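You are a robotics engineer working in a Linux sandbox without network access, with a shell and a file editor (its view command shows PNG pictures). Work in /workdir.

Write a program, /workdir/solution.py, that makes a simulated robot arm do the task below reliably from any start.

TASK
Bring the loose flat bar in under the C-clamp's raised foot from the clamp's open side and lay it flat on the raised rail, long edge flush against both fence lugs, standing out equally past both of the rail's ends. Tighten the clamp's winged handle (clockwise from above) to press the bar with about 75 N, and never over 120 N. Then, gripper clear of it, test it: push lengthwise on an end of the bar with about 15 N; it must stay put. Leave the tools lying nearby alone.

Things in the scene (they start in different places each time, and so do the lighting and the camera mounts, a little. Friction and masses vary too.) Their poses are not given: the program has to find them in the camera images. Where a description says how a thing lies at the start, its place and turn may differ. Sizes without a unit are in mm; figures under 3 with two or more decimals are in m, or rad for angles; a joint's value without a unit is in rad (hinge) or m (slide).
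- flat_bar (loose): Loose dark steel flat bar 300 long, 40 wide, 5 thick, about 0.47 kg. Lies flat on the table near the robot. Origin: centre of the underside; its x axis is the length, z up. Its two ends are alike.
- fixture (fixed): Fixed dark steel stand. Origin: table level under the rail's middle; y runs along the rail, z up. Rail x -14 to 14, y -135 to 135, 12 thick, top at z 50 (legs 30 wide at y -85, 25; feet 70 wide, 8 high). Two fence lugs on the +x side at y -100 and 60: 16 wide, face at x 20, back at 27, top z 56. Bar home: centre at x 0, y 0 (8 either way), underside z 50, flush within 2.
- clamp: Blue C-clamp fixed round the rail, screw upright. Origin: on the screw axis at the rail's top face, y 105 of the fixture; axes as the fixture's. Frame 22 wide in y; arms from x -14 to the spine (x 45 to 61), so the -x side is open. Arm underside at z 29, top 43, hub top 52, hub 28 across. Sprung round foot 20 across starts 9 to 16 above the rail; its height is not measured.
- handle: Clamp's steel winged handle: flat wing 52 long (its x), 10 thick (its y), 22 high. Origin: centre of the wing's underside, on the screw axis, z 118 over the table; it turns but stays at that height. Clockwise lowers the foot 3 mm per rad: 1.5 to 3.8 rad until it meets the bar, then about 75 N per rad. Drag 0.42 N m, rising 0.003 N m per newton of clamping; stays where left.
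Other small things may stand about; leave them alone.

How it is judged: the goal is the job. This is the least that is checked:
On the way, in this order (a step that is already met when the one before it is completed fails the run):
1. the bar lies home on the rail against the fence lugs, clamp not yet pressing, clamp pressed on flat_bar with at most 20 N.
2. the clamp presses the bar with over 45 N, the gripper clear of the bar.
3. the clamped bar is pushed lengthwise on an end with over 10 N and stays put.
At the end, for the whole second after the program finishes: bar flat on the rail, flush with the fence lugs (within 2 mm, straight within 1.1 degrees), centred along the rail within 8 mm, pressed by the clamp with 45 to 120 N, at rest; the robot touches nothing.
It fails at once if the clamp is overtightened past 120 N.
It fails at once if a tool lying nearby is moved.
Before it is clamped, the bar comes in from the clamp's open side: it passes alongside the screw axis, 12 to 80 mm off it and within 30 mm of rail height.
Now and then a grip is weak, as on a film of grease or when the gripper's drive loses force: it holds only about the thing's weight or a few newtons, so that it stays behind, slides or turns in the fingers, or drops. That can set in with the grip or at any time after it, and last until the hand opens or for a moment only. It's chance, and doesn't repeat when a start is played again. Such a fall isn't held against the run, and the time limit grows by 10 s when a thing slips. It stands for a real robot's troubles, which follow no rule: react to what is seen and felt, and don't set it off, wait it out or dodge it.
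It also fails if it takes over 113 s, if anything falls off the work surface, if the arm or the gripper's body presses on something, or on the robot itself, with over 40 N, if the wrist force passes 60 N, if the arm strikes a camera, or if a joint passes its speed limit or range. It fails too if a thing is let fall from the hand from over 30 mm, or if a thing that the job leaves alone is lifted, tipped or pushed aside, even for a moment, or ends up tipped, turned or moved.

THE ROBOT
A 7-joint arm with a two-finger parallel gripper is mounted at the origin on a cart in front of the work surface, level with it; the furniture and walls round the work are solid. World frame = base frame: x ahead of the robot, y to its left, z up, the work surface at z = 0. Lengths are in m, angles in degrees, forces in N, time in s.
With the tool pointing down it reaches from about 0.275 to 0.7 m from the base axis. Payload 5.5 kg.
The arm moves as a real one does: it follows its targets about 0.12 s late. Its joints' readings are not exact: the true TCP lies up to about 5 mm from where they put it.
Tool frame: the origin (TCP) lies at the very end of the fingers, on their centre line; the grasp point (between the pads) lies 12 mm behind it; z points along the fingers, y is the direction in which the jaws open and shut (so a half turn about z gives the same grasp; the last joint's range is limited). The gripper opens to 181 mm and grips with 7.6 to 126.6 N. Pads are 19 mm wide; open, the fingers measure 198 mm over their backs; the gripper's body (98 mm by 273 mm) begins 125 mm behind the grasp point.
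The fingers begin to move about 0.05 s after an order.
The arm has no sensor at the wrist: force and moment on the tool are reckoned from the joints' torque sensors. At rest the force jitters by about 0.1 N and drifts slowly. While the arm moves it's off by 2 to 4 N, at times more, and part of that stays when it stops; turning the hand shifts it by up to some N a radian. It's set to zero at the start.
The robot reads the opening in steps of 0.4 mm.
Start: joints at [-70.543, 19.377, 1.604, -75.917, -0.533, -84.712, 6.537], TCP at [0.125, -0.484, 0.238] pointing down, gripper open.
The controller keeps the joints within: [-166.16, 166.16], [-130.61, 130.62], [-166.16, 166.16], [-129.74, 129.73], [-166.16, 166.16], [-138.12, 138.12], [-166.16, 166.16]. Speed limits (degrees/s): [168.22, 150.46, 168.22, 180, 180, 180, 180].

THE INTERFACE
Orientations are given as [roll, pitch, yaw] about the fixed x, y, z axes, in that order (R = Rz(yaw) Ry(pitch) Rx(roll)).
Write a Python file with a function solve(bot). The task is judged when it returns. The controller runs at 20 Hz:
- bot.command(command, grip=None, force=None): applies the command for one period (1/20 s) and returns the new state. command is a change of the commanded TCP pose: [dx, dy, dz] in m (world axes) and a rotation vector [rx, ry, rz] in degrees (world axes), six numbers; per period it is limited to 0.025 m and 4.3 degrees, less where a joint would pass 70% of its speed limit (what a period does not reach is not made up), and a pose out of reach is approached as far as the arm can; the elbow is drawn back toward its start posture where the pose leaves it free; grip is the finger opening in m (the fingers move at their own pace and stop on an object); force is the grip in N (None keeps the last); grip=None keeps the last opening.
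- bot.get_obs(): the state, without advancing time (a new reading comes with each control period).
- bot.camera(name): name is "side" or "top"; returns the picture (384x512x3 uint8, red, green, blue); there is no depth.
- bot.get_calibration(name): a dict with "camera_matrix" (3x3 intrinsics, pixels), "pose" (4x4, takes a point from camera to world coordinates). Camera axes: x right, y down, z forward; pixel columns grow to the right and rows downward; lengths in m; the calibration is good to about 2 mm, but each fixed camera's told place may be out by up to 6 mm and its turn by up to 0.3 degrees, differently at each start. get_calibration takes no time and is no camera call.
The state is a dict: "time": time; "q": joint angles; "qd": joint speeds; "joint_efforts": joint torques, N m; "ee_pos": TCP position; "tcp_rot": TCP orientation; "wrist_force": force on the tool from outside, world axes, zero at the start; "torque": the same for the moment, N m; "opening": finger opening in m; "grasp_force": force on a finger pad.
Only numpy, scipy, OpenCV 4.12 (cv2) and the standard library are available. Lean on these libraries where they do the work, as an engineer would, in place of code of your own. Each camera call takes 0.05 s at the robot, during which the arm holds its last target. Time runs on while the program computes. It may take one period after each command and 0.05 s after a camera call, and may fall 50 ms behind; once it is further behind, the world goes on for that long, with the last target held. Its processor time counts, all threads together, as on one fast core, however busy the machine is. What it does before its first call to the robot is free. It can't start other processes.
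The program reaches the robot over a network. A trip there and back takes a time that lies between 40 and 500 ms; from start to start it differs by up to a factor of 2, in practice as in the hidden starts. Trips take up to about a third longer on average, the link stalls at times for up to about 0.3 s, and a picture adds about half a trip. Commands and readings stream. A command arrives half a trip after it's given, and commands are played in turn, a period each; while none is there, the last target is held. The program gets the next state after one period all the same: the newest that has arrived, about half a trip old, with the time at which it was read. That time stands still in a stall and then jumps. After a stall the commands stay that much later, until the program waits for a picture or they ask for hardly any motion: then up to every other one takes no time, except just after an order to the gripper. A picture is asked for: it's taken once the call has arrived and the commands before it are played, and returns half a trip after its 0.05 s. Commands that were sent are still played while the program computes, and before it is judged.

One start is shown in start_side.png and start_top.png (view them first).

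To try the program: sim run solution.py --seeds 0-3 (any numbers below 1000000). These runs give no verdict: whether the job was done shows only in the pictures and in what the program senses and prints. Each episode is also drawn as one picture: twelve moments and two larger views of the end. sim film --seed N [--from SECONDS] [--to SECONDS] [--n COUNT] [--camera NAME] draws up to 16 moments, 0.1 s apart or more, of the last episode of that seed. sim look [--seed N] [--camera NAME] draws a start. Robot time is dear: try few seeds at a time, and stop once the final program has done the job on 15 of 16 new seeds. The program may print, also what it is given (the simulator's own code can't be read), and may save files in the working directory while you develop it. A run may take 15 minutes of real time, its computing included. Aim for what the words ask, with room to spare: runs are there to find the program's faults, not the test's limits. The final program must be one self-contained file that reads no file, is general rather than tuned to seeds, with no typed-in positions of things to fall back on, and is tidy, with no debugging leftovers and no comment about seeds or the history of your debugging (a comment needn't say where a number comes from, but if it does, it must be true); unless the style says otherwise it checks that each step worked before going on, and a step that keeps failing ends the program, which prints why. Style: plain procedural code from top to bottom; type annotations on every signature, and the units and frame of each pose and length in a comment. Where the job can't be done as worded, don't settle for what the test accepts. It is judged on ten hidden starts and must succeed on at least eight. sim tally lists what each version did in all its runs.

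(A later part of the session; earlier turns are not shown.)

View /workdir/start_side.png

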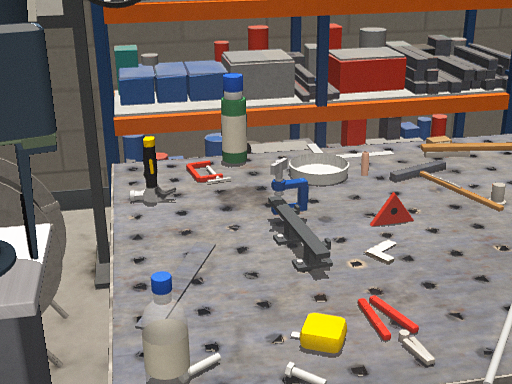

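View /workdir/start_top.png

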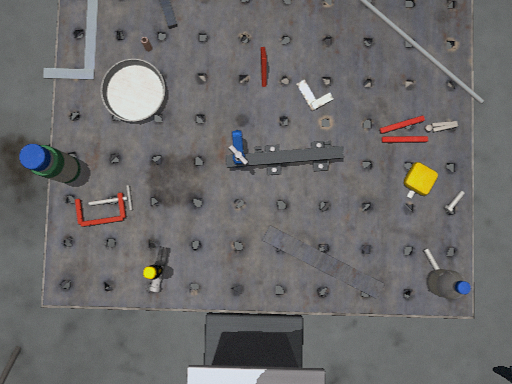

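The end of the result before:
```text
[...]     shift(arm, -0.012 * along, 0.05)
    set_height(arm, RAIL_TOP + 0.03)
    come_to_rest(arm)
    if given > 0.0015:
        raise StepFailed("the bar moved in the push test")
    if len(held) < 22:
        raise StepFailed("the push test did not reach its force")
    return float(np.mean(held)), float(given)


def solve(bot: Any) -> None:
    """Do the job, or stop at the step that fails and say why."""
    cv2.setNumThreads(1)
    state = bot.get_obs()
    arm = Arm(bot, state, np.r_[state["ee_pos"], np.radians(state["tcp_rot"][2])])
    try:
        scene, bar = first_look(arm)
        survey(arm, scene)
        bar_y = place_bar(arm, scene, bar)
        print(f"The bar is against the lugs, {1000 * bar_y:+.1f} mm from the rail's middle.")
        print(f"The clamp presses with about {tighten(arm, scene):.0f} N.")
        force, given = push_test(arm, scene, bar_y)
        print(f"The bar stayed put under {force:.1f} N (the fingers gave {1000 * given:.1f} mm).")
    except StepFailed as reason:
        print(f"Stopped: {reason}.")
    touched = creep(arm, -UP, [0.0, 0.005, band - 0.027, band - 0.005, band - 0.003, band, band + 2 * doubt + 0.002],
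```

```bash
cd /workdir && wc -l solution.py && cat solution.py | cut -c1-160 | sed -n 1,430p
```

```bash
cd /workdir && cat solution.py | cut -c1-160 | sed -n 431,900p; sim tally
```

```text
914 solution.py
"""Lay a flat bar on a rail under a C-clamp, tighten the clamp and push-test the bar.

Units are m, rad, N, N m and s unless a name or comment says otherwise. Frames:
  world    the robot's base: x ahead, y left, z up from the table.
  fixture  on the table under the rail's middle: y along the rail, +x toward the fence lugs.
A flat pose is [x, y, yaw]. A tool pose is [x, y, z, yaw] of the TCP in the world with the
fingers pointing down; the jaws close across the yaw direction.
"""
from dataclasses import dataclass
from typing import Any, Callable, Optional

import cv2
import numpy as np
from scipy import ndimage, optimize
from scipy.spatial.transform import Rotation

Array = np.ndarray
State = dict[str, Any]
Watch = Callable[[State], bool]

# The bar's own sizes (m).
BAR_LENGTH, BAR_WIDTH, BAR_THICKNESS = 0.300, 0.040, 0.005
BAR_HALF = np.array([BAR_LENGTH, BAR_WIDTH]) / 2
# The bar has nearly the table's colour, so it is known by the scale and rust on its top face:
# their hue from bluish (0) to reddish (9), averaged over top-camera pictures of it.
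MARKINGS_CELL = 0.004
MARKINGS = np.array([[int(digit) for digit in row] for row in (
    "3444443311233133389521012677510132322344544423322333541244444444210233455",
    "3344543322233122587422112469710132232444544422222344541244444444210233555",
    "2345543322222122885332123359710232223444544422222355542244445444210123555",
    "3444433332221122864332234349621233222345543422122355442244455444211123555",
    "5543332343332212554443235435542123233445543311113455442344455434211124555",
    "6433332343442212454543233346543112234445544311113555432344454444211114655",
    "6422242343453221344653233334664211134345544310113555322344444762100125655",
    "5422343343553211344653123223675421024335654311114555321344554542111125645",
)], dtype=np.float32)

# Fixture, clamp and handle (m, fixture frame).
RAIL_TOP = 0.050
SCREW = np.array([0.0, 0.105])
CLAMP_TOP = 0.093
WING_LENGTH, WING_THICKNESS, WING_TOP = 0.052, 0.010, 0.140
BOLTS = np.array([[x, y, 0.012] for x in (-0.025, 0.025) for y in (-0.085, 0.025)])
CLAMP_ARM = np.array([[x, SCREW[1], CLAMP_TOP] for x in (0.030, 0.040, 0.050, 0.056)])
# Outlines seen from above, as [x, y, half size in x, half size in y].
FIXTURE_OUTLINE = np.array([
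    [0.000, 0.000, 0.014, 0.135],    # rail
    [0.000, -0.085, 0.035, 0.016],   # foot
    [0.000, 0.025, 0.035, 0.016],    # foot
    [0.020, -0.100, 0.007, 0.008],   # lug
    [0.020, 0.060, 0.007, 0.008],    # lug
    [0.025, 0.105, 0.040, 0.014],    # clamp
])
STAGING_X = -0.065   # the bar's centre before it slides in: beside the rail and the feet
SLIDE_GAP = 0.002    # the bar's underside over the rail; the foot leaves it 4 mm at least
HOME_TOLERANCE = np.array([0.0035, 0.0045, 0.035])   # of the bar's flat pose as seen on the rail

# The screw.
FREE_TURN = (1.5, 3.8)     # rad until the foot meets the bar: least, most
FORCE_PER_RAD = 75.0       # N of clamping per rad after that
CLAMP_TURN = 1.0           # rad past the contact, for 75 N
PAD_FORCE_PER_RAD = 11.8   # N: 0.003 N m per N of clamping, borne by pad edges 19 mm apart
TEST_FORCE = 15.0          # N

# The robot (lengths in m, tool frame).
PERIOD = 0.05
PAD_WIDTH, FINGER_THICKNESS = 0.019, 0.0085
BODY_HALF = np.array([0.049, 0.1365])
WRIST_RANGE = np.radians(152.0)   # the part of the last joint's range that is used
LIGHT_GRIP, BAR_GRIP, WING_GRIP = 7.6, 45.0, 100.0   # N
BAR_OPENING, WING_OPENING = 0.058, 0.075            # jaws open round the bar, round the wing
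WING_SLOT = 0.0112                # jaws while they turn the wing: a little wider than it
CARRY_OFFSET = 0.015              # the bar is carried only if gripped this near its middle
HOVER_Z = WING_TOP + 0.017        # world height at which the fingertips clear the handle
LOW_REACH = 0.745                 # from the base axis, with the fingertips at rail height
UP = np.array([0.0, 0.0, 1.0])    # world


class StepFailed(Exception):
    """A step did not work and cannot be put right."""


@dataclass
class Arm:
    """The link to the robot and what is known of it."""
    bot: Any
    state: State          # the newest reading
    target: Array         # tool pose last commanded
    fresh: bool = True    # False while the link stalls and the reading is the one before


@dataclass
class Scene:
    """Where the fixture is, for the camera and for the arm."""
    seen: Array       # flat pose of the fixture, world as the top camera has it
    offset: Array     # [x, y] in m, added to a seen place to give the arm's reading there
    rail_z: float     # m, the TCP height that the arm reads on the rail's top
    wing_yaw: float   # rad, world, before the handle is turned


# ---------------------------------------------------------------- geometry

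def rot(yaw: float) -> Array:
    """The 2x2 matrix of a turn about z."""
    return np.array([[np.cos(yaw), -np.sin(yaw)], [np.sin(yaw), np.cos(yaw)]])


def wrap(angle: float, period: float = 2 * np.pi) -> float:
    """The equivalent angle nearest to zero."""
    return (angle + period / 2) % period - period / 2


def fixture_pose(scene: Scene) -> Array:
    """Flat pose of the fixture in the world as the arm reads it."""
    return scene.seen + np.r_[scene.offset, 0.0]


def to_world(frame: Array, point: Array) -> Array:
    """World [x, y] of a point given in the frame that has this flat pose."""
    return frame[:2] + np.asarray(point) @ rot(frame[2]).T


def to_local(frame: Array, point: Array) -> Array:
    """[x, y], in the frame that has this flat pose, of a point given in the world."""
    return (np.asarray(point)[..., :2] - frame[:2]) @ rot(frame[2])


def fixture_axis(scene: Scene, axis: int) -> Array:
    """The fixture's x (0) or y (1) axis as a unit vector in the world."""
    return np.r_[rot(scene.seen[2])[:, axis], 0.0]


def footprint(pose: Array, half: Array) -> Array:
    """Points [x, y] covering a rectangle of these half sizes (m), in the frame of its flat pose."""
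    x, y = (np.linspace(-size, size, int(size / 0.002) + 2) for size in half)
    return to_world(pose, np.stack(np.meshgrid(x, y), axis=-1).reshape(-1, 2))


def fixture_gap(points: Array) -> float:
    """Least distance in m, seen from above, from points [x, y] (fixture frame) to the fixture."""
    outside = np.abs(points[:, None] - FIXTURE_OUTLINE[:, :2]) - FIXTURE_OUTLINE[:, 2:]
    return float(np.linalg.norm(np.maximum(outside, 0.0), axis=2).min())


def grasp_offset(bar: Array) -> Optional[float]:
    """The place nearest the bar's middle (m along its x) where the hand has room to grip it.

    `bar` is its flat pose on the table, in the fixture frame. The fingers must miss the fixture,
    and the gripper's body, which comes as low as the handle's top, must miss the wing.
    """
    fingers = np.array([PAD_WIDTH / 2, BAR_OPENING / 2 + FINGER_THICKNESS])
    for offset in sorted(np.linspace(-0.148, 0.148, 75), key=abs):
        hand = np.r_[to_world(bar, np.array([offset, 0.0])), bar[2]]
        body_gap = np.linalg.norm(np.maximum(np.abs(to_local(hand, SCREW)) - BODY_HALF, 0.0))
        if body_gap > WING_LENGTH / 2 + 0.005 and fixture_gap(footprint(hand, fingers)) > 0.003:
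            return float(offset)
    return None


def way_is_clear(bar: Array) -> bool:
    """Whether the bar can go straight from a flat pose (fixture frame) to the staging pose."""
    staging = np.array([STAGING_X, 0.0, bar[2] + wrap(np.pi / 2 - bar[2], np.pi)])
    return all(fixture_gap(footprint(pose, BAR_HALF)) > 0.006 for pose in np.linspace(bar, staging, 12))


# ---------------------------------------------------------------- vision

def project(cal: dict, points: Array) -> Array:
    """Pixels [column, row] of world points [x, y, z]."""
    inverse = np.linalg.inv(cal["pose"])
    rays = (points @ inverse[:3, :3].T + inverse[:3, 3]) @ np.asarray(cal["camera_matrix"]).T
    return rays[..., :2] / rays[..., 2:]


def plane_to_pixels(cal: dict, frame: Array, z: float) -> Array:
    """Homography from [x, y] in a frame (flat pose, world) at world height z to pixels."""
    plane = np.zeros((4, 3))
    plane[:2, :2] = rot(frame[2])
    plane[:, 2] = frame[0], frame[1], z, 1.0
    return np.asarray(cal["camera_matrix"]) @ np.linalg.inv(cal["pose"])[:3] @ plane


def rectify(image: Array, cal: dict, frame: Array, z: float, half: Array, cell: float) -> Array:
    """Plan view at height z centred on a frame: columns along its x, half size and cell in m."""
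    nx, ny = np.round(np.asarray(half) / cell).astype(int)
    grid = np.array([[cell, 0, -nx * cell], [0, cell, -ny * cell], [0, 0, 1]])
    return cv2.warpPerspective(image, plane_to_pixels(cal, frame, z) @ grid, (2 * nx + 1, 2 * ny + 1),
                               flags=cv2.INTER_LINEAR | cv2.WARP_INVERSE_MAP,
                               borderMode=cv2.BORDER_REPLICATE)


def peak(scores: Array, cell: float) -> tuple[float, Array]:
    """The best score of a map, and its place [x, y] in m from the map's middle."""
    _, best, _, place = cv2.minMaxLoc(scores)
    return best, (np.array(place) - (np.array(scores.shape[::-1]) - 1) / 2) * cell


def sample_model(image: Array, cal: dict, poses: Array, points: Array, order: int) -> Array:
    """Image values at model points [x, y, z], one row for each flat pose (world) of the model."""
    cos, sin = np.cos(poses[:, 2:]), np.sin(poses[:, 2:])
    world = np.stack(np.broadcast_arrays(poses[:, :1] + cos * points[:, 0] - sin * points[:, 1],
                                         poses[:, 1:2] + sin * points[:, 0] + cos * points[:, 1],
                                         points[:, 2]), axis=-1)
    pixels = project(cal, world)
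    return ndimage.map_coordinates(image, [pixels[..., 1], pixels[..., 0]], order=order,
                                   prefilter=False, mode="nearest")


def find_fixture(image: Array, cal: dict) -> Optional[Array]:
    """Flat pose (world, as seen) of the fixture, from the blue clamp and the four bright bolts."""
    grey = np.log(image.mean(axis=2) + 5)
    spots = cv2.GaussianBlur(grey, (0, 0), 1.0) - cv2.GaussianBlur(grey, (0, 0), 3.0)
    blue = ((image[..., 2] - image[..., 0]) / (image.sum(axis=2) + 30) > 0.2).astype(np.uint8)
    blueness = cv2.GaussianBlur(blue.astype(np.float32), (0, 0), 1.0)
    joined = cv2.morphologyEx(blue, cv2.MORPH_CLOSE, np.ones((7, 7), np.uint8))
    _, _, stats, centres = cv2.connectedComponentsWithStats(joined)
    # Every yaw, with the blue blob's middle anywhere on the clamp's arm (m, fixture frame).
    yaw, x, y = (grid.ravel() for grid in np.meshgrid(
        np.radians(np.arange(-180.0, 180.0, 2.0)), np.arange(0.016, 0.047, 0.003),
        SCREW[1] + np.arange(-0.006, 0.007, 0.003)))
    best, rough = 0.15, None
    for area, centre in zip(stats[:, cv2.CC_STAT_AREA], centres):
        if not 50 < area < 700:
            continue
        blob = np.linalg.solve(plane_to_pixels(cal, np.zeros(3), CLAMP_TOP), np.r_[centre, 1.0])
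        poses = np.stack([blob[0] / blob[2] - np.cos(yaw) * x + np.sin(yaw) * y,
                          blob[1] / blob[2] - np.sin(yaw) * x - np.cos(yaw) * y, yaw], axis=1)
        scores = (np.clip(sample_model(spots, cal, poses, BOLTS, 1), -0.1, 0.3).mean(axis=1)
                  * sample_model(blueness, cal, poses, CLAMP_ARM, 1).mean(axis=1))
        if scores.max() > best:
            best, rough = scores.max(), poses[scores.argmax()]
    if rough is None:
        return None

    def cost(pose: Array) -> float:
        return -sample_model(spots, cal, pose[None], BOLTS, 3).mean()

    simplex = rough + np.vstack([np.zeros(3), np.diag([0.0015, 0.0015, 0.015])])
    return optimize.minimize(cost, rough, method="Nelder-Mead",
                             options={"initial_simplex": simplex, "xatol": 5e-5}).x


def find_wing(image: Array, cal: dict, fixture: Array) -> Optional[float]:
    """Yaw (world) of the handle's bright wing, given the fixture's flat pose as seen."""
    white = np.log(image.min(axis=2) + 5)
    shape = np.zeros((23, 57), np.float32)   # 1 mm cells
    shape[7:16, 2:55] = 1.0
    yaws = np.radians(np.arange(0.0, 180.0, 1.5))
    scores = [cv2.matchTemplate(
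        rectify(white, cal, np.r_[to_world(fixture, SCREW), yaw], WING_TOP, np.array([0.032, 0.015]), 0.001),
        shape, cv2.TM_CCOEFF_NORMED).max() for yaw in yaws]
    if max(scores) < 0.5:
        return None
    return float(yaws[ndimage.gaussian_filter1d(scores, 1.5, mode="wrap").argmax()])


def fit_edges(image: Array, cal: dict, rough: Array, z: float) -> Array:
    """Refine the bar's flat pose (world, as seen) sideways and in yaw on its two long edges."""
    grey = np.log(image.mean(axis=2) + 5)
    width = round(BAR_WIDTH / 0.001)
    best, pose = -np.inf, rough
    for turn in np.radians(np.arange(-2.4, 2.5, 0.15)):
        frame = rough + [0.0, 0.0, turn]
        plan = cv2.blur(rectify(grey, cal, frame, z, BAR_HALF + [-0.004, 0.006], 0.001), (31, 1))
        before, middle, after = plan[:-4], plan[2:-2], plan[4:]
        strength = np.maximum(before + after - 2 * middle, 0) + 0.5 * np.abs(after - before)   # dark line or step
        edge = np.minimum(strength, 0.12).mean(axis=1, keepdims=True)
        score, place = peak(edge[:-width] + edge[width:], 0.001)
        if score > best:
            best, pose = score, np.r_[to_world(frame, place), frame[2]]
    return pose


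def match_markings(image: Array, cal: dict, centre: Array, z: float, half: Array, yaws: Array,
                   cell: float) -> tuple[float, Array]:
    """Score (1 at best) and flat pose (world, as seen) of the best match to the bar's markings.

    It is sought either way round and either way up, at world height z and the world `yaws`,
    within `half` m along and across the bar of `centre` (world, as seen), on a grid of `cell` m.
    """
    hue = np.log((image[..., 0] + 5) / (image[..., 2] + 5))
    plain = cv2.erode((np.abs(hue - np.median(hue)) < 0.5).astype(np.float32), np.ones((3, 3)))
    pattern = cv2.resize(MARKINGS, None, fx=MARKINGS_CELL / cell, fy=MARKINGS_CELL / cell)
    run = (round(0.05 / cell) | 1, 1)
    best, pose = -np.inf, np.zeros(3)
    for yaw in yaws:
        frame = np.r_[centre, yaw]
        plan, weight = (rectify(layer, cal, frame, z, BAR_HALF + half, cell) for layer in (hue, plain))
        # Only the quick changes along the bar count, and no strongly coloured things.
        plan = (plan - cv2.blur(plan * weight, run) / (cv2.blur(weight, run) + 1e-3)) * weight
        plan = cv2.GaussianBlur(plan, (0, 0), 0.0015 / cell)
        for way_round in (pattern, *(cv2.flip(pattern, axis) for axis in (-1, 0, 1))):
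            score, place = peak(cv2.matchTemplate(plan, way_round, cv2.TM_CCOEFF_NORMED), cell)
            if score > best:
                best, pose = score, np.r_[to_world(frame, place), yaw]
    return best, pose


def find_bar(image: Array, cal: dict, fixture: Array, on_rail: bool) -> Optional[Array]:
    """The bar's flat pose (fixture frame, yaw near a quarter turn) on the rail or on the table.

    `fixture` is that one's flat pose (world, as seen).
    """
    if on_rail:
        z, centre, half = RAIL_TOP + BAR_THICKNESS, fixture[:2], np.array([0.1, 0.03])
        yaws = fixture[2] + np.radians(np.arange(78.0, 102.1, 2.0))
    else:   # all of the table that the arm reaches
        z, centre, half = BAR_THICKNESS, np.array([0.49, 0.0]), np.array([0.3, 0.3])
        yaws = np.radians(np.arange(0.0, 180.0, 2.0))
    _, rough = match_markings(image, cal, centre, z, half, yaws, MARKINGS_CELL / 2)
    score, pose = match_markings(image, cal, rough[:2], z, np.array([0.003, 0.003]),
                                 rough[2] + np.radians(np.arange(-2.0, 2.1, 0.5)), MARKINGS_CELL / 4)
    pose = fit_edges(image, cal, pose, z)
    bar = np.r_[to_local(fixture, pose), np.pi / 2 + wrap(pose[2] - fixture[2] - np.pi / 2, np.pi)]
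    return bar if score > 0.65 and (abs(bar[0]) < 0.018 or not on_rail) else None


def take_picture(arm: Arm) -> tuple[Array, dict]:
    """A picture from the top camera, and its calibration."""
    return arm.bot.camera("top").astype(np.float32), arm.bot.get_calibration("top")


# ---------------------------------------------------------------- motion

def tick(arm: Arm, change: Optional[Array] = None, grip: Optional[float] = None,
         force: Optional[float] = None) -> State:
    """One control period; `change` is added to the commanded tool pose."""
    change = np.zeros(4) if change is None else change
    arm.target = arm.target + change
    state = arm.bot.command([*change[:3], 0.0, 0.0, np.degrees(change[3])], grip, force)
    arm.fresh = state["time"] > arm.state["time"]
    arm.state = state
    return state


def measured(arm: Arm) -> Array:
    """The tool pose that the arm reads, its yaw taken nearest to the commanded one."""
    yaw = arm.target[3] + wrap(np.radians(arm.state["tcp_rot"][2]) - arm.target[3])
    return np.r_[arm.state["ee_pos"], yaw]


def readings(arm: Arm, count: int) -> list[State]:
    """Hold still for this many new readings."""
    states = []
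    while len(states) < count:
        tick(arm)
        if arm.fresh:
            states.append(arm.state)
    return states


def mean_force(arm: Arm, count: int = 2) -> Array:
    """Force on the tool (N, world axes), averaged while holding still."""
    return np.mean([state["wrist_force"] for state in readings(arm, count)], axis=0)


def come_to_rest(arm: Arm) -> None:
    """Wait until the commands under way have been played and the tool has stopped."""
    readings(arm, 6)
    for _ in range(15):
        before = measured(arm)
        readings(arm, 2)
        change = measured(arm) - before
        if np.linalg.norm(change[:3]) < 0.0006 and abs(change[3]) < 0.004:
            return


def move(arm: Arm, goal: Array, speed: float = 0.35, stop: Optional[Watch] = None) -> bool:
    """Move in a line to a tool pose at a top speed in m/s; False if `stop` ended it early."""
    change = np.asarray(goal) - arm.target
    distance = np.linalg.norm(change[:3])
    duration = max(1.5 * distance / speed, 1.5 * abs(change[3]) / 1.4, np.sqrt(6 * distance / 1.2))
    phase = np.linspace(0.0, 1.0, int(duration / PERIOD) + 2)
    for share in np.diff(3 * phase ** 2 - 2 * phase ** 3):
        state = tick(arm, share * change)
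        if stop is not None and stop(state):
            return False
    return True


def shift(arm: Arm, change: Array, speed: float = 0.35, stop: Optional[Watch] = None) -> bool:
    """Move the tool by [x, y, z] in world axes; False if `stop` ended it early."""
    return move(arm, arm.target + np.r_[change, 0.0], speed, stop)


def set_height(arm: Arm, z: float) -> None:
    """Move the tool straight up or down to a world height."""
    if abs(z - arm.target[2]) > 1e-4:
        shift(arm, UP * (z - arm.target[2]))


def travel(arm: Arm, goal: Array) -> None:
    """Move to a tool pose by way of a height that clears the clamp's handle."""
    set_height(arm, max(arm.target[2], HOVER_Z))
    move(arm, np.r_[goal[:2], HOVER_Z, goal[3]], 0.4)
    set_height(arm, goal[2])


def settle(arm: Arm) -> None:
    """Stop in free space and make up what the controller clipped from the commands.

    Small or passing errors come from joint friction and are left: the next steady motion ends them.
    """
    for attempt in range(5):
        come_to_rest(arm)
        goal = arm.target
        error = goal - measured(arm)
        reading = Rotation.from_euler("xyz", arm.state["tcp_rot"], degrees=True)
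        turn = (Rotation.from_euler("xyz", [np.pi, 0.0, goal[3]]) * reading.inv()).as_rotvec(degrees=True)
        if np.abs(error[:3]).max() < 0.0035 and np.abs(turn).max() < 0.8:
            return
        if attempt > 0:
            arm.bot.command([0.0, 0.0, 0.0, turn[0], turn[1], 0.0])
            move(arm, goal + error, 0.1)
            arm.target = goal
    raise StepFailed("the arm does not reach the place it was sent to")


def creep(arm: Arm, direction: Array, marks: list[float], speeds: list[float], stop: Watch) -> bool:
    """Feel along a unit direction (world); True once `stop` says so, False at the last mark.

    The speed (m/s) is interpolated between `marks` (m from here), so the joints keep moving and
    do not stick. Readings come about 0.4 s late: the force of a contact grows with the speed.
    """
    done = 0.0
    while done < marks[-1]:
        step = min(np.interp(done, marks, speeds) * PERIOD, marks[-1] - done + 1e-6) if arm.fresh else 0.0
        done += step
        if stop(tick(arm, np.r_[direction * step, 0.0])):
            return True
```

```text
    return False


def fingers_touch(state: State) -> bool:
    """Whether something presses on the empty fingers."""
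    return state["grasp_force"] > 0.7


def finger_blocked(state: State) -> bool:
    """Whether a finger pushes harder than it takes to slide the loose bar."""
    return state["grasp_force"] > 2.5


def touch_down(arm: Arm, z: float, doubt: float, speed: float) -> Optional[float]:
    """Lower the empty fingers on a surface within `doubt` m of world height z; the height read there.

    Within that band they move at `speed` m/s, and they are left just clear of the surface.
    None, with the fingers raised again, if they meet something higher up or nothing at all.
    """
    band = arm.target[2] - z - doubt
    touched = creep(arm, -UP, [0.0, 0.005, band - 0.027, band - 0.005, band - 0.003, band, band + 2 * doubt + 0.002],
                    [0.04, 0.12, 0.12, 0.012, 0.005, speed, speed], fingers_touch)
    surface = float(arm.state["ee_pos"][2])
    tick(arm, np.r_[UP * (surface + 0.0008 - arm.target[2]), 0.0])
    if touched and surface < z + doubt + 0.001:
        return surface
    set_height(arm, surface + 0.02)
    return None


def set_fingers(arm: Arm, opening: float, force: float) -> float:
    """Order an opening in m and wait until the fingers have it or stop on something."""
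    before = arm.state["opening"]
    tick(arm, grip=opening, force=force)
    for count in range(20):
        first, second = (state["opening"] for state in readings(arm, 2))
        started = abs(second - before) > 0.001 or count >= 7
        if abs(second - opening) < 0.002 or (started and abs(second - first) < 0.0003):
            break
    return arm.state["opening"]


def handy_yaw(place: Array, yaw: float, near: float = -np.pi / 2) -> float:
    """Of the tool yaws that give the same grasp at a world place, the usable one nearest `near`."""
    bearing = np.arctan2(place[1], place[0])   # the last joint stands at about bearing - yaw
    options = [bearing + wrap(yaw - bearing, np.pi) + turn for turn in (-np.pi, 0.0, np.pi)]
    return min((abs(option - near), option) for option in options if abs(bearing - option) < WRIST_RANGE)[1]


def tool_pose(scene: Scene, pose: Array, z: float) -> Array:
    """The tool pose (world) for a flat pose in the fixture frame, at world height z."""
    place = to_world(fixture_pose(scene), pose[:2])
    return np.r_[place, z, handy_yaw(place, scene.seen[2] + pose[2])]


def hand_in_fixture(arm: Arm, scene: Scene) -> Array:
    """The measured TCP's [x, y] in the fixture frame."""
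    return to_local(fixture_pose(scene), measured(arm))


# ---------------------------------------------------------------- finding things

def first_look(arm: Arm) -> tuple[Scene, Array]:
    """The scene and the bar's flat pose (fixture frame), with the arm still out of view."""
    for _ in range(3):
        image, cal = take_picture(arm)
        fixture = find_fixture(image, cal)
        if fixture is None:
            continue
        wing_yaw, bar = find_wing(image, cal, fixture), find_bar(image, cal, fixture, on_rail=False)
        if wing_yaw is not None and bar is not None:
            return Scene(fixture, np.zeros(2), RAIL_TOP, wing_yaw), bar
    raise StepFailed("the fixture, its handle and the bar were not all seen")


def pinch(arm: Arm, width: float) -> Array:
    """Close lightly on the wing where it is `width` m wide; world [x, y] of its middle there.

    Off centre, one finger meets it first: the opening tells how far, the force which way.
    """
    wide, across = arm.state["opening"], rot(arm.target[3])[:, 1]
    for _ in range(3):
        before = mean_force(arm)
        set_fingers(arm, 0.0, LIGHT_GRIP)
        push = (mean_force(arm) - before)[:2] @ across
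        opening, place = arm.state["opening"], measured(arm)[:2]
        set_fingers(arm, wide, LIGHT_GRIP)
        off_centre = max(opening - width, 0.0) / 2
        if width - 0.003 < opening < wide - 0.003 and (off_centre < 0.0007 or abs(push) > 3.0):
            return place + across * np.sign(push) * off_centre
    raise StepFailed("the handle was not felt between the fingers")


def survey(arm: Arm, scene: Scene) -> None:
    """Feel the handle and the rail, to take out the errors of the camera and the joint readings."""
    screw = to_world(scene.seen, SCREW)
    yaw = handy_yaw(screw, scene.wing_yaw, -np.pi / 3)
    tick(arm, grip=0.1, force=LIGHT_GRIP)
    move(arm, np.array([0.42, -0.18, 0.28, (arm.target[3] + yaw) / 2]), 0.5)   # high over the table's corner
    move(arm, np.r_[screw, HOVER_Z, yaw], 0.4)
    settle(arm)
    set_height(arm, WING_TOP - 0.014)
    come_to_rest(arm)
    middle = pinch(arm, WING_THICKNESS)
    move(arm, np.r_[middle, arm.target[2], handy_yaw(screw, yaw + np.pi / 2, -np.pi / 3)])
    come_to_rest(arm)
    along = rot(yaw)[:, 0]
    scene.offset = middle + along * ((pinch(arm, WING_LENGTH) - middle) @ along) - screw

    travel(arm, tool_pose(scene, np.array([0.0, -0.01, np.pi / 2]), HOVER_Z))
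    tick(arm, grip=0.006)
    settle(arm)
    rail_z = touch_down(arm, RAIL_TOP, 0.005, 0.0025)
    if rail_z is None:
        raise StepFailed("the rail's top was not felt where it should be")
    scene.rail_z = rail_z


def look_at_rail(arm: Arm, scene: Scene) -> Optional[Array]:
    """Draw the hand back; the bar's flat pose (fixture frame) if it is seen on the rail."""
    set_height(arm, max(arm.target[2], 0.10))
    move(arm, np.array([max(0.33, scene.seen[0] - 0.27), 0.0, 0.2, np.radians(-135.0)]), 0.45)
    readings(arm, 3)
    return find_bar(*take_picture(arm), scene.seen, on_rail=True)


def look_for_bar(arm: Arm, scene: Scene) -> tuple[Array, bool]:
    """Clear the view and find a lost bar: its flat pose (fixture frame), and if on the rail."""
    set_height(arm, max(arm.target[2], HOVER_Z))
    for place in ([0.33, -0.25], [0.15, -0.40]):   # world, toward where the arm started
        move(arm, np.r_[place, 0.30, -np.pi / 2], 0.5)
        readings(arm, 3)
        image, cal = take_picture(arm)
        for on_rail in (True, False):
            bar = find_bar(image, cal, scene.seen, on_rail)
            if bar is not None:
                move(arm, np.array([0.42, -0.15, 0.24, -np.pi / 2]), 0.5)
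                return bar, on_rail
    raise StepFailed("the bar was lost and is not seen lying on the table or the rail")


# ---------------------------------------------------------------- placing the bar

def bar_lost(state: State) -> bool:
    """Whether the bar has left the fingers or has turned between them."""
    return abs(state["opening"] - BAR_WIDTH) > 0.004


def grip_failed(state: State) -> bool:
    """Whether the bar is lost or only weakly held."""
    return bar_lost(state) or state["grasp_force"] < 0.85 * BAR_GRIP


def close_on_bar(arm: Arm) -> bool:
    """Grip the bar, once more if the first grip is not firm; whether it is held."""
    for _ in range(2):
        set_fingers(arm, 0.0, BAR_GRIP)
        if not grip_failed(readings(arm, 1)[0]):
            return True
        set_fingers(arm, BAR_OPENING, BAR_GRIP)
    return False


def grasp_on_table(arm: Arm, scene: Scene, bar: Array, offset: float) -> Optional[tuple[float, float]]:
    """Grip the bar (flat pose, fixture frame) `offset` m from its middle; None if that fails.

    Returns the world height read on the table and the TCP's height over the bar's underside, in m.
    """
    hand = np.r_[to_world(bar, np.array([offset, 0.0])), bar[2]]
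    tick(arm, np.r_[UP * 0.003, 0.0], grip=BAR_OPENING, force=LIGHT_GRIP)   # lift off before opening
    travel(arm, tool_pose(scene, hand, RAIL_TOP + 0.02))
    settle(arm)
    table_z = touch_down(arm, scene.rail_z - RAIL_TOP, 0.0015, 0.0014)
    readings(arm, 6)
    if table_z is None or not close_on_bar(arm):
        return None
    return table_z, max(arm.state["ee_pos"][2] - table_z, 0.0)


def bar_dropped(state: State) -> bool:
    """Whether the bar no longer keeps the fingers apart."""
    return state["opening"] < BAR_WIDTH - 0.004


def put_down(arm: Arm, z: float) -> None:
    """Lower the bar, if it is still in the hand, until the TCP is at world height z; let go."""
    if not bar_dropped(arm.state):
        shift(arm, UP * (z - arm.target[2]), 0.08, bar_dropped)
        come_to_rest(arm)
    set_fingers(arm, BAR_OPENING, BAR_GRIP)


def drag_clear(arm: Arm, scene: Scene, bar: Array, offset: float) -> Optional[Array]:
    """Slide the bar away from the fixture until it can be gripped in the middle.

    Takes and returns its flat pose in the fixture frame; None if the grip failed.
    """
    for pull in np.arange(0.02, 0.2, 0.01):
        room = grasp_offset(bar - [pull - 0.01, 0.0, 0.0])
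        if room is not None and abs(room) <= CARRY_OFFSET:
            break
    if grasp_on_table(arm, scene, bar, offset) is None:
        return None
    low = arm.target[2] + 0.002
    shift(arm, UP * 0.004)
    held = shift(arm, -pull * fixture_axis(scene, 0), 0.08, grip_failed)
    put_down(arm, low)
    return bar - [pull, 0.0, 0.0] if held else None


def slide_in(arm: Arm, scene: Scene) -> bool:
    """From the staging pose, slide the held bar under the foot and down on to the rail.

    It ends just short of the lugs. False if it is blocked or lost before the rail can carry it.
    """
    inward = fixture_axis(scene, 0)
    before = mean_force(arm)

    def trouble(state: State) -> bool:
        return bar_lost(state) or (before - state["wrist_force"]) @ inward > 8.0

    # Marks for the bar's centre in x of the fixture: slow where its edge passes the rail's and the foot's.
    marks = np.array([STAGING_X, -0.055, -0.040, -0.036, -0.027, -0.022]) - STAGING_X
    if creep(arm, inward, list(marks), [0.012, 0.025, 0.020, 0.007, 0.007, 0.02], trouble):
        return False
    sloping = 0.018 * inward - (SLIDE_GAP - 0.0003) * UP
    creep(arm, sloping / 0.018, [0.0, 0.012, 0.018], [0.02, 0.02, 0.008], bar_lost)
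    readings(arm, 6)
    return hand_in_fixture(arm, scene)[0] > -0.011 and not bar_lost(arm.state)


def carry_to_rail(arm: Arm, scene: Scene, bar: Array, offset: float) -> bool:
    """Take the bar from the table (flat pose, fixture frame) and lay it on the rail.

    False if it slipped or was blocked on the way; the hand is then open and the bar not placed.
    """
    heights = grasp_on_table(arm, scene, bar, offset)
    if heights is None:
        return False
    table_z, grip_height = heights
    pull = next((pull for pull in np.arange(0.0, 0.2, 0.01) if way_is_clear(bar - [pull, 0.0, 0.0])), 0.0)
    staging = tool_pose(scene, np.array([STAGING_X, offset, np.pi / 2]), scene.rail_z + grip_height + SLIDE_GAP)
    staging[3] = arm.target[3] + np.pi / 2 - bar[2]
    # Straight up over the things on the table, unless part of the bar lies under the rail.
    lift = staging[2] - arm.target[2] if fixture_gap(footprint(bar, BAR_HALF)) > 0.004 else 0.012
    if (shift(arm, UP * lift, 0.1, grip_failed)
            and shift(arm, -pull * fixture_axis(scene, 0), 0.15, grip_failed)
            and move(arm, staging, 0.2, grip_failed)):
        settle(arm)
        if not grip_failed(arm.state):
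            if slide_in(arm, scene):
                return True
            if not bar_dropped(arm.state):
                move(arm, staging, 0.1)
    put_down(arm, table_z + grip_height + 0.0035)
    return False


def push_to_lugs(arm: Arm, scene: Scene) -> bool:
    """With the fingers round the bar on the rail, let go and push it to the lugs with one finger.

    It is pushed between the lugs, so it squares itself. True if it stops where the lugs are.
    """
    inward = fixture_axis(scene, 0)
    play = 0.004   # m from each finger to the bar
    set_fingers(arm, BAR_WIDTH + 2 * play, BAR_GRIP)
    set_height(arm, scene.rail_z - 0.002)
    way = max(play - to_local(fixture_pose(scene), arm.target)[0], 0.003)
    stopped = creep(arm, inward, [0.0, way - 0.002, way + 0.007], [0.008, 0.004, 0.003], finger_blocked)
    error = hand_in_fixture(arm, scene)[0] - (arm.state["opening"] - BAR_WIDTH) / 2
    tick(arm, np.r_[-play * inward, 0.0], grip=BAR_OPENING)
    readings(arm, 3)
    return stopped and abs(error) < 0.003


def centre_on_rail(arm: Arm, scene: Scene, bar: Array) -> bool:
    """Grip the bar where it lies on the rail (flat pose, fixture frame) and slide it to the middle."""
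    grip_y = float(np.clip(bar[1], -0.06, 0.025))   # between the lugs
    grip_x = bar[0] + (grip_y - bar[1]) / np.tan(bar[2])
    tick(arm, grip=BAR_OPENING, force=LIGHT_GRIP)
    travel(arm, tool_pose(scene, np.array([min(grip_x, -0.002), grip_y, bar[2]]), RAIL_TOP + 0.02))
    settle(arm)
    shift(arm, UP * (scene.rail_z - 0.001 - arm.target[2]), 0.08)
    come_to_rest(arm)
    if not close_on_bar(arm):
        return False
    goal = tool_pose(scene, np.array([-0.004, grip_y - bar[1], np.pi / 2]), arm.target[2] + 0.0005)
    move(arm, goal, 0.03, grip_failed)
    come_to_rest(arm)
    return True


def place_bar(arm: Arm, scene: Scene, bar: Optional[Array]) -> float:
    """Bring the bar home from a flat pose (fixture frame); its centre's y there as seen, in m."""
    on_rail = flush = False
    for _ in range(9):
        if bar is None:
            print("The bar is not where it should be: looking for it.")
            bar, on_rail = look_for_bar(arm, scene)
        if on_rail and flush and np.all(np.abs(bar - [0.0, 0.0, np.pi / 2]) < HOME_TOLERANCE):
            return float(bar[1])
        if on_rail:
            laid = centre_on_rail(arm, scene, bar)
        else:
            offset = grasp_offset(bar)
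            if offset is None:
                raise StepFailed("the bar lies where the hand has no room to grip it")
            if abs(offset) > CARRY_OFFSET:
                bar = drag_clear(arm, scene, bar, offset)
                continue
            laid = carry_to_rail(arm, scene, bar, offset)
        flush = laid and push_to_lugs(arm, scene)
        bar, on_rail = (look_at_rail(arm, scene) if laid else None), True
    raise StepFailed("the bar could not be brought home on the rail")


# ---------------------------------------------------------------- tightening the clamp

def yaw_terms(arm: Arm) -> Array:
    """The terms in the tool's yaw that the force reading's own error follows."""
    yaw = measured(arm)[3]
    return np.array([1.0, np.cos(yaw), np.sin(yaw)])


def turn_freely(arm: Arm, goal: Array, idle: list[Array]) -> Array:
    """Turn the open hand round the wing to a tool pose, and learn the force reading's error.

    Readings of [force, `yaw_terms`] are added to `idle`. Returns the terms' weights (3x3, N).
    """
    def note(state: State) -> bool:
        if arm.fresh and not fingers_touch(state):
            idle.append(np.r_[state["wrist_force"], yaw_terms(arm)])
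        return False

    move(arm, goal, stop=note)
    settle(arm)
    rows = np.array(idle)
    return np.linalg.lstsq(rows[:, 3:], rows[:, :3], rcond=None)[0]


def contact_turn(drags: list[Array]) -> float:
    """The handle's turn (rad) at which the foot met the bar, from readings of [turn, pad force in N].

    The force is level up to the contact and then climbs at a known rate. Its changes are fitted,
    so a jump, as from a change of friction, counts little. Until it climbs, the answer lies
    beyond the latest reading.
    """
    turns, forces = np.reshape(drags, (-1, 2)).T
    contacts = np.arange(FREE_TURN[0] - 0.2, FREE_TURN[1] + 0.1, 0.01)
    expected = PAD_FORCE_PER_RAD * np.clip(turns[1:] - contacts[:, None], 0.0, np.diff(turns))
    costs = np.abs(np.clip(np.diff(forces), 0.0, PAD_FORCE_PER_RAD * np.diff(turns)) - expected).sum(axis=1)
    return float(np.median(contacts[costs < costs.min() + 0.3]))


def wing_lag(opening: float) -> float:
    """The angle (rad) by which the wing lags the jaws when it has pried them to this opening (m)."""
    reach = np.hypot(opening, PAD_WIDTH)
    return max(float(np.arccos(WING_THICKNESS / reach) - np.arctan2(PAD_WIDTH, opening)), 0.0)


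def turn_stroke(arm: Arm, turned: float, end_yaw: float, weights: Array, drags: list[Array]) -> float:
    """Turn the wing clockwise until it is tight, the tool is at `end_yaw` or the jaws give way.

    The jaws stand a little wider than the wing, so the pad force is the drag's doing alone and
    measures it far better than the wrist does. The hand yields to side loads and lets go at the
    end. `turned` is the handle's turn so far (rad); the new one is returned, and `drags` grows.
    """
    origin = arm.target[3] + turned   # the jaws' turn is this less the tool's yaw
    play = wing_lag(WING_SLOT)
    start, centre = turned, arm.target[:3]
    speed, ending = 0.0, 0
    while ending < 6 or (ending < 40 and arm.state["opening"] < WING_OPENING - 0.01):
        left = arm.target[3] - max(origin - contact_turn(drags) - CLAMP_TURN - play, end_yaw)
        if ending == 0 and wing_lag(arm.state["opening"]) > play + 0.12:
            print("The wing slipped in the fingers.")
            left = 0.0
        if ending or left < 0.01:
            ending += 1
            tick(arm, grip=WING_OPENING if ending == 4 else None)
        elif arm.fresh:
            felt = bool(drags) and drags[-1][0] > max(start, turned - 0.2)   # the drag is being read
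            speed = min(speed + 0.2, 0.8 if felt else 0.3, 0.3 + 1.2 * left)   # rad/s
            load = arm.state["wrist_force"] - yaw_terms(arm) @ weights
            give = np.clip(load * [1.5e-4, 1.5e-4, 0.7e-4], -0.003, 0.003) * PERIOD   # gains in m/s per N
            give = np.clip(arm.target[:3] + give, centre - 0.004, centre + 0.004) - arm.target[:3]
            tick(arm, np.r_[give, -speed * PERIOD])
        else:
            tick(arm)
        lag, pad = wing_lag(arm.state["opening"]), arm.state["grasp_force"]
        turned = max(turned, origin - measured(arm)[3] - lag)
        if pad > 12.0 and lag < play + 0.06 and turned > max(start, drags[-1][0] if drags else 0.0) + 0.07:
            drags.append(np.array([turned, pad]))
    return turned


def tighten(arm: Arm, scene: Scene) -> float:
    """Turn the handle to CLAMP_TURN past the foot's contact; the clamping force reckoned, in N."""
    screw = to_world(fixture_pose(scene), SCREW)
    bearing = np.arctan2(screw[1], screw[0])
    first_yaw, last_yaw = bearing + WRIST_RANGE + 0.14, bearing - WRIST_RANGE   # the wrist's clockwise run
    tick(arm, grip=WING_OPENING, force=WING_GRIP)
    travel(arm, np.r_[screw, HOVER_Z, last_yaw])
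    settle(arm)
    grip_place = np.r_[screw, WING_TOP - 0.016 + scene.rail_z - RAIL_TOP]   # world
    set_height(arm, grip_place[2])
    idle, drags, turned = [], [], 0.0
    for _ in range(7):
        yaw, end_yaw = first_yaw - (first_yaw - (scene.wing_yaw - turned)) % np.pi, last_yaw
        if yaw - np.pi - last_yaw > FREE_TURN[1] + CLAMP_TURN + 0.2 - turned:
            yaw -= np.pi   # the nearer grasp leaves travel enough
        elif turned + yaw - (first_yaw - np.pi - 0.15) < FREE_TURN[0] - 0.1 and yaw - last_yaw < 4.0:
            end_yaw = first_yaw - np.pi - 0.15   # a short stroke now, so that one stroke spans the contact
        weights = turn_freely(arm, np.r_[grip_place, yaw], idle)
        if set_fingers(arm, WING_SLOT, WING_GRIP) < WING_SLOT + 0.003:
            turned = turn_stroke(arm, turned, end_yaw, weights, drags)
        if set_fingers(arm, WING_OPENING, WING_GRIP) < WING_LENGTH + 0.01:
            raise StepFailed("the fingers do not let go of the handle")
        contact = contact_turn(drags)
        if turned - contact > CLAMP_TURN - 0.12:
            turns, forces = np.reshape(drags, (-1, 2)).T
            if not drags or forces[-1] - np.median(forces[turns < max(contact, turns[0] + 0.1)]) < 4.0:
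                raise StepFailed("the handle's drag did not rise: the foot is not pressing on the bar")
            return FORCE_PER_RAD * (turned - contact)
    raise StepFailed("the handle could not be turned far enough")


# ---------------------------------------------------------------- testing the hold

def push_test(arm: Arm, scene: Scene, bar_y: float) -> tuple[float, float]:
    """Push on the end of the bar whose centre is at `bar_y` (m, fixture frame).

    Returns the force held (N) and how far the fingers gave way under it (m).
    """
    ends = {side: np.array([0.0, bar_y + side * (BAR_LENGTH / 2 + PAD_WIDTH / 2 + 0.009), np.pi / 2])
            for side in (-1.0, 1.0)}   # flat poses of the hand just off the two ends, fixture frame
    reach = {side: np.linalg.norm(tool_pose(scene, end, 0.0)[:2]) for side, end in ends.items()}
    side = -1.0 if reach[-1.0] < max(LOW_REACH, reach[1.0]) else 1.0   # away from the clamp if in reach
    along = -side * fixture_axis(scene, 1)
    travel(arm, tool_pose(scene, ends[side] - [0.05, 0.0, 0.0], HOVER_Z))
    tick(arm, grip=0.006, force=BAR_GRIP)
    set_height(arm, RAIL_TOP + 0.025)
    move(arm, tool_pose(scene, ends[side], RAIL_TOP + 0.018), 0.1)
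    settle(arm)
    shift(arm, UP * (scene.rail_z - 0.0015 - arm.target[2]), 0.05)
    come_to_rest(arm)
    before = mean_force(arm, 3)
    if not creep(arm, along, [0.0, 0.004, 0.007, 0.018], [0.008, 0.006, 0.0025, 0.0025], fingers_touch):
        raise StepFailed("the bar's end was not felt, or it gave way at a touch")
    touched = arm.state["ee_pos"]
    held, given = [], 0.0
    for _ in range(180):
        force = (before - arm.state["wrist_force"]) @ along
        given = (arm.state["ee_pos"] - touched) @ along
        if arm.fresh and force > TEST_FORCE - 1.0:
            held.append(force)
        if len(held) >= 22 or given > 0.0015:
            break
        speed = np.clip(0.00025 * (TEST_FORCE + 0.5 - force), -0.002, 0.002) * arm.fresh   # m/s
        tick(arm, np.r_[along * speed * PERIOD, 0.0])
    shift(arm, -0.012 * along, 0.05)
    set_height(arm, RAIL_TOP + 0.03)
    come_to_rest(arm)
    if given > 0.0015:
        raise StepFailed("the bar moved in the push test")
    if len(held) < 22:
        raise StepFailed("the push test did not reach its force")
    return float(np.mean(held)), float(given)


def solve(bot: Any) -> None:
versions 1-7: 28 runs
version 8, dev/logged.py: 2 runs, on seeds 5-6; peak wrist force 33 N, highest fall 9 mm, largest shift of a thing to be left alone 0 mm
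version 9, dev/logged.py: 8 runs, on seeds 11-18; peak wrist force 35 N, highest fall 0 mm, largest shift of a thing to be left alone 0 mm
version 10, dev/logged.py: 4 runs, on seeds 14,106,111,117; peak wrist force 31 N, highest fall 1 mm, largest shift of a thing to be left alone 0 mm
version 11, dev/grab.py: 18 runs, on seeds 203-205,226,230,233-234,253,257,266-268,278,287,296,307,310,316; peak wrist force 0 N, highest fall 0 mm, largest shift of a thing to be left alone 0 mm
version 12, dev/logged.py: 1 runs, on seeds 7; peak wrist force 22 N, highest fall 0 mm, largest shift of a thing to be left alone 0 mm
version 13, dev/logged.py: 1 runs, on seeds 7; peak wrist force 20 N, highest fall 10 mm, largest shift of a thing to be left alone 0 mm
version 14, dev/logged.py: 1 runs, on seeds 7; peak wrist force 22 N, highest fall 0 mm, largest shift of a thing to be left alone 0 mm
version 15, dev/logged.py: 1 runs, on seeds 7; peak wrist force 35 N, highest fall 0 mm, largest shift of a thing to be left alone 0 mm
version 16, dev/logged.py: 1 runs, on seeds 3; peak wrist force 37 N, highest fall 31 mm, largest shift of a thing to be left alone 0 mm
version 17, dev/logged.py: 1 runs, on seeds 3; peak wrist force 62 N, highest fall 8 mm, largest shift of a thing to be left alone 0 mm
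version 18, dev/logged.py: 1 runs, on seeds 3; peak wrist force 64 N, highest fall 6 mm, largest shift of a thing to be left alone 0 mm
version 19, dev/logged.py: 1 runs, on seeds 3; peak wrist force 34 N, highest fall 12 mm, largest shift of a thing to be left alone 0 mm
The program as it stands hasn't run.
```

```bash
cd /workdir && python3 - <<'E'
s=open('solution.py').read()
s=s.replace('''    touched = creep(arm, -UP, [0.0, 0.005, band - 0.027, band - 0.005, band - 0.003, band, band + 2 * doubt + 0.002],
                    [0.04, 0.12, 0.12, 0.012, 0.005, speed, speed], fingers_touch)
''','''    marks = [0.0, 0.005, band - 0.027, band - 0.005, band - 0.003, band, band + 2 * doubt + 0.002]
    touched = creep(arm, -UP, marks, [0.04, 0.12, 0.12, 0.012, 0.005, speed, speed], fingers_touch)
''')
s=s.replace("`fixture` is that one's flat pose (world, as seen).","`fixture` is the fixture's flat pose (world, as seen). None if the bar is not seen there.")
s=s.replace('''        raise StepFailed("the bar's end was not felt, or it gave way at a touch")''','''        shift(arm, -0.012 * along, 0.05)
        raise StepFailed("the bar's end was not felt, or it gave way at a touch")''')
open('solution.py','w').write(s)
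E
tail -32 solution.py; python3 -m pyflakes solution.py; awk 'length>115' solution.py; sim run solution.py --seeds 400-403
```

```text
        given = (arm.state["ee_pos"] - touched) @ along
        if arm.fresh and force > TEST_FORCE - 1.0:
            held.append(force)
        if len(held) >= 22 or given > 0.0015:
            break
        speed = np.clip(0.00025 * (TEST_FORCE + 0.5 - force), -0.002, 0.002) * arm.fresh   # m/s
        tick(arm, np.r_[along * speed * PERIOD, 0.0])
    shift(arm, -0.012 * along, 0.05)
    set_height(arm, RAIL_TOP + 0.03)
    come_to_rest(arm)
    if given > 0.0015:
        raise StepFailed("the bar moved in the push test")
    if len(held) < 22:
        raise StepFailed("the push test did not reach its force")
    return float(np.mean(held)), float(given)


def solve(bot: Any) -> None:
    """Do the job, or stop at the step that fails and say why."""
    cv2.setNumThreads(1)
    state = bot.get_obs()
    arm = Arm(bot, state, np.r_[state["ee_pos"], np.radians(state["tcp_rot"][2])])
    try:
        scene, bar = first_look(arm)
        survey(arm, scene)
        bar_y = place_bar(arm, scene, bar)
        print(f"The bar is against the lugs, {1000 * bar_y:+.1f} mm from the rail's middle.")
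        print(f"The clamp presses with about {tighten(arm, scene):.0f} N.")
        force, given = push_test(arm, scene, bar_y)
        print(f"The bar stayed put under {force:.1f} N (the fingers gave {1000 * given:.1f} mm).")
    except StepFailed as reason:
        print(f"Stopped: {reason}.")
seed 400: ran (68.38 s, 1.15 s of it while the program computed)
  peaks (forces smoothed over 0.04 s; joint_speed as a share of its limit): {'wrist_N': 19.9, 'joint_speed': 0.42}
  printed:
    The bar is against the lugs, -1.6 mm from the rail's middle.
    The clamp presses with about 73 N.
    The bar stayed put under 16.9 N (the fingers gave 0.4 mm).
seed 401: ran (70.34 s, 1.05 s of it while the program computed)
  peaks (forces smoothed over 0.04 s; joint_speed as a share of its limit): {'wrist_N': 27.26, 'joint_speed': 0.42}
  printed:
    The bar is against the lugs, -0.5 mm from the rail's middle.
    The clamp presses with about 73 N.
    The bar stayed put under 14.7 N (the fingers gave 0.3 mm).
seed 402: ran (71.97 s, 1.16 s of it while the program computed)
  peaks (forces smoothed over 0.04 s; joint_speed as a share of its limit): {'wrist_N': 27.27, 'joint_speed': 0.42}
  printed:
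    The bar is against the lugs, -0.6 mm from the rail's middle.
    The clamp presses with about 73 N.
    The bar stayed put under 14.8 N (the fingers gave 0.3 mm).
seed 403: ran (76.69 s, 1.13 s of it while the program computed)
  peaks (forces smoothed over 0.04 s; joint_speed as a share of its limit): {'wrist_N': 30.44, 'joint_speed': 0.42}
  printed:
    The bar is against the lugs, -1.5 mm from the rail's middle.
    The clamp presses with about 72 N.
    The bar stayed put under 15.8 N (the fingers gave 0.3 mm).
seed 400 drawn, picture: /workdir/pics/film_72_400.png
seed 401 drawn, picture: /workdir/pics/film_72_401.png
seed 402 drawn, picture: /workdir/pics/film_72_402.png
seed 403 drawn, picture: /workdir/pics/film_72_403.png
4 run
```

View /workdir/pics/film_72_403.png

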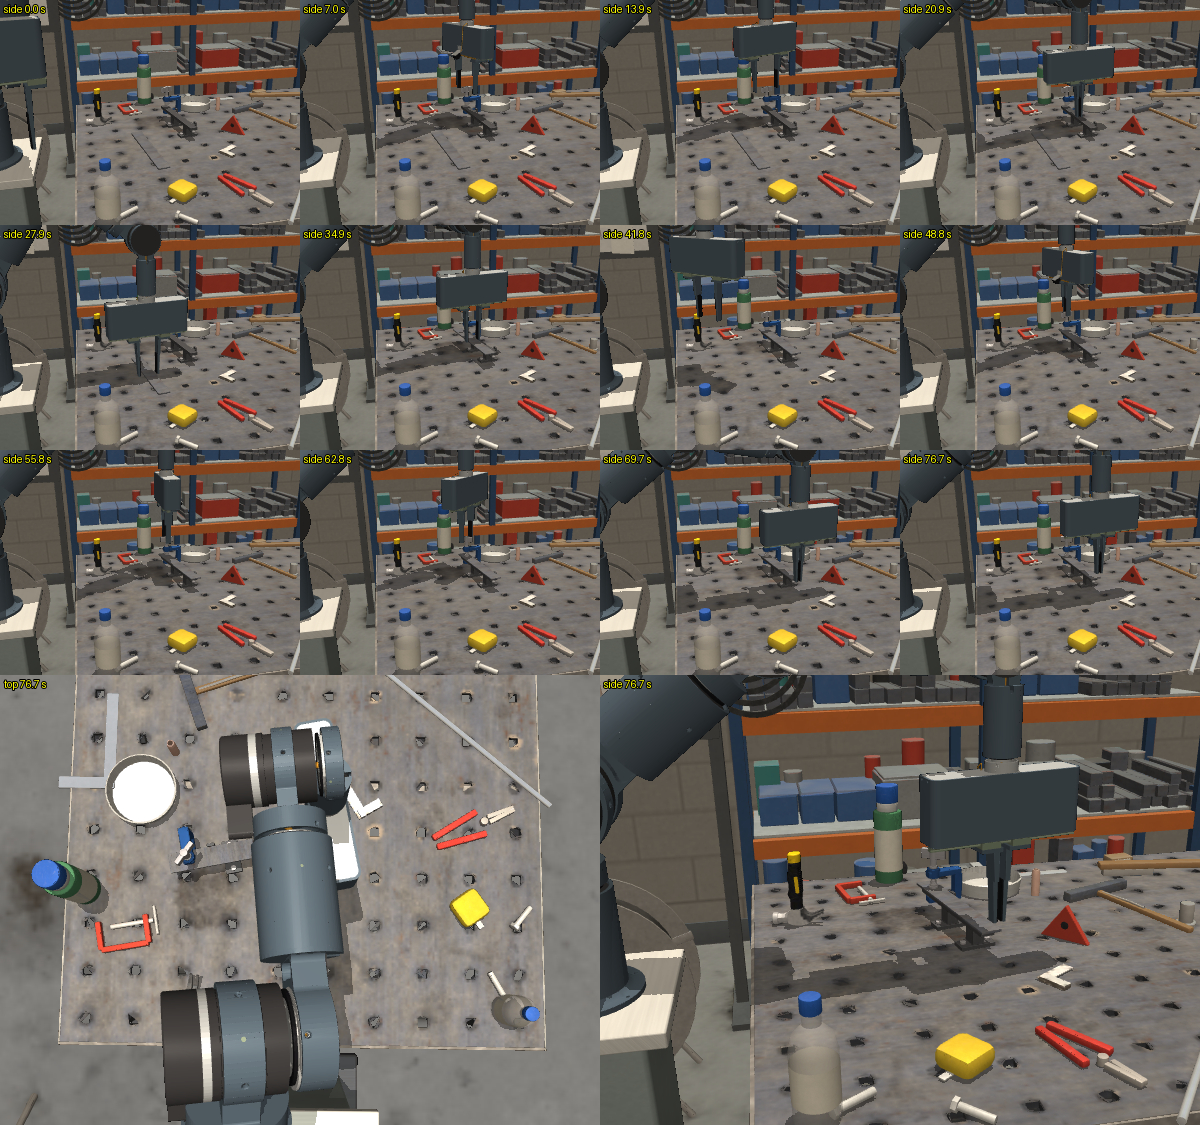

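```bash
cd /workdir && sim run solution.py --seeds 404-409 | grep -v drawn
```

```text
seed 404: ran (71.74 s, 1.21 s of it while the program computed)
  peaks (forces smoothed over 0.04 s; joint_speed as a share of its limit): {'wrist_N': 28.75, 'joint_speed': 0.42}
  printed:
    The bar is against the lugs, +0.5 mm from the rail's middle.
    The clamp presses with about 72 N.
    The bar stayed put under 16.7 N (the fingers gave 0.3 mm).
seed 405: ran (72.53 s, 1.25 s of it while the program computed)
  peaks (forces smoothed over 0.04 s; joint_speed as a share of its limit): {'wrist_N': 27.22, 'joint_speed': 0.43}
  printed:
    The bar is against the lugs, +0.5 mm from the rail's middle.
    The clamp presses with about 72 N.
    The bar stayed put under 14.6 N (the fingers gave 0.2 mm).
seed 406: ran (80.28 s, 1.27 s of it while the program computed)
  peaks (forces smoothed over 0.04 s; joint_speed as a share of its limit): {'wrist_N': 28.86, 'joint_speed': 0.49}
  printed:
    The bar is against the lugs, +1.5 mm from the rail's middle.
    The clamp presses with about 73 N.
    The bar stayed put under 14.6 N (the fingers gave 0.3 mm).
seed 407: ran (72.38 s, 1.23 s of it while the program computed)
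  peaks (forces smoothed over 0.04 s; joint_speed as a share of its limit): {'wrist_N': 17.98, 'joint_speed': 0.45}
  printed:
    The bar is against the lugs, -1.6 mm from the rail's middle.
    The clamp presses with about 72 N.
    The bar stayed put under 15.5 N (the fingers gave 0.3 mm).
seed 408: ran (66.28 s, 1.19 s of it while the program computed)
  peaks (forces smoothed over 0.04 s; joint_speed as a share of its limit): {'wrist_N': 27.79, 'joint_speed': 0.47}
  printed:
    The bar is against the lugs, -0.5 mm from the rail's middle.
    The clamp presses with about 73 N.
    The bar stayed put under 14.7 N (the fingers gave 0.3 mm).
seed 409: ran (72.59 s, 1.07 s of it while the program computed)
  peaks (forces smoothed over 0.04 s; joint_speed as a share of its limit): {'wrist_N': 28.96, 'joint_speed': 0.42}
  printed:
    The bar is against the lugs, -2.8 mm from the rail's middle.
    The clamp presses with about 73 N.
    The bar stayed put under 14.7 N (the fingers gave 0.3 mm).
6 run
```

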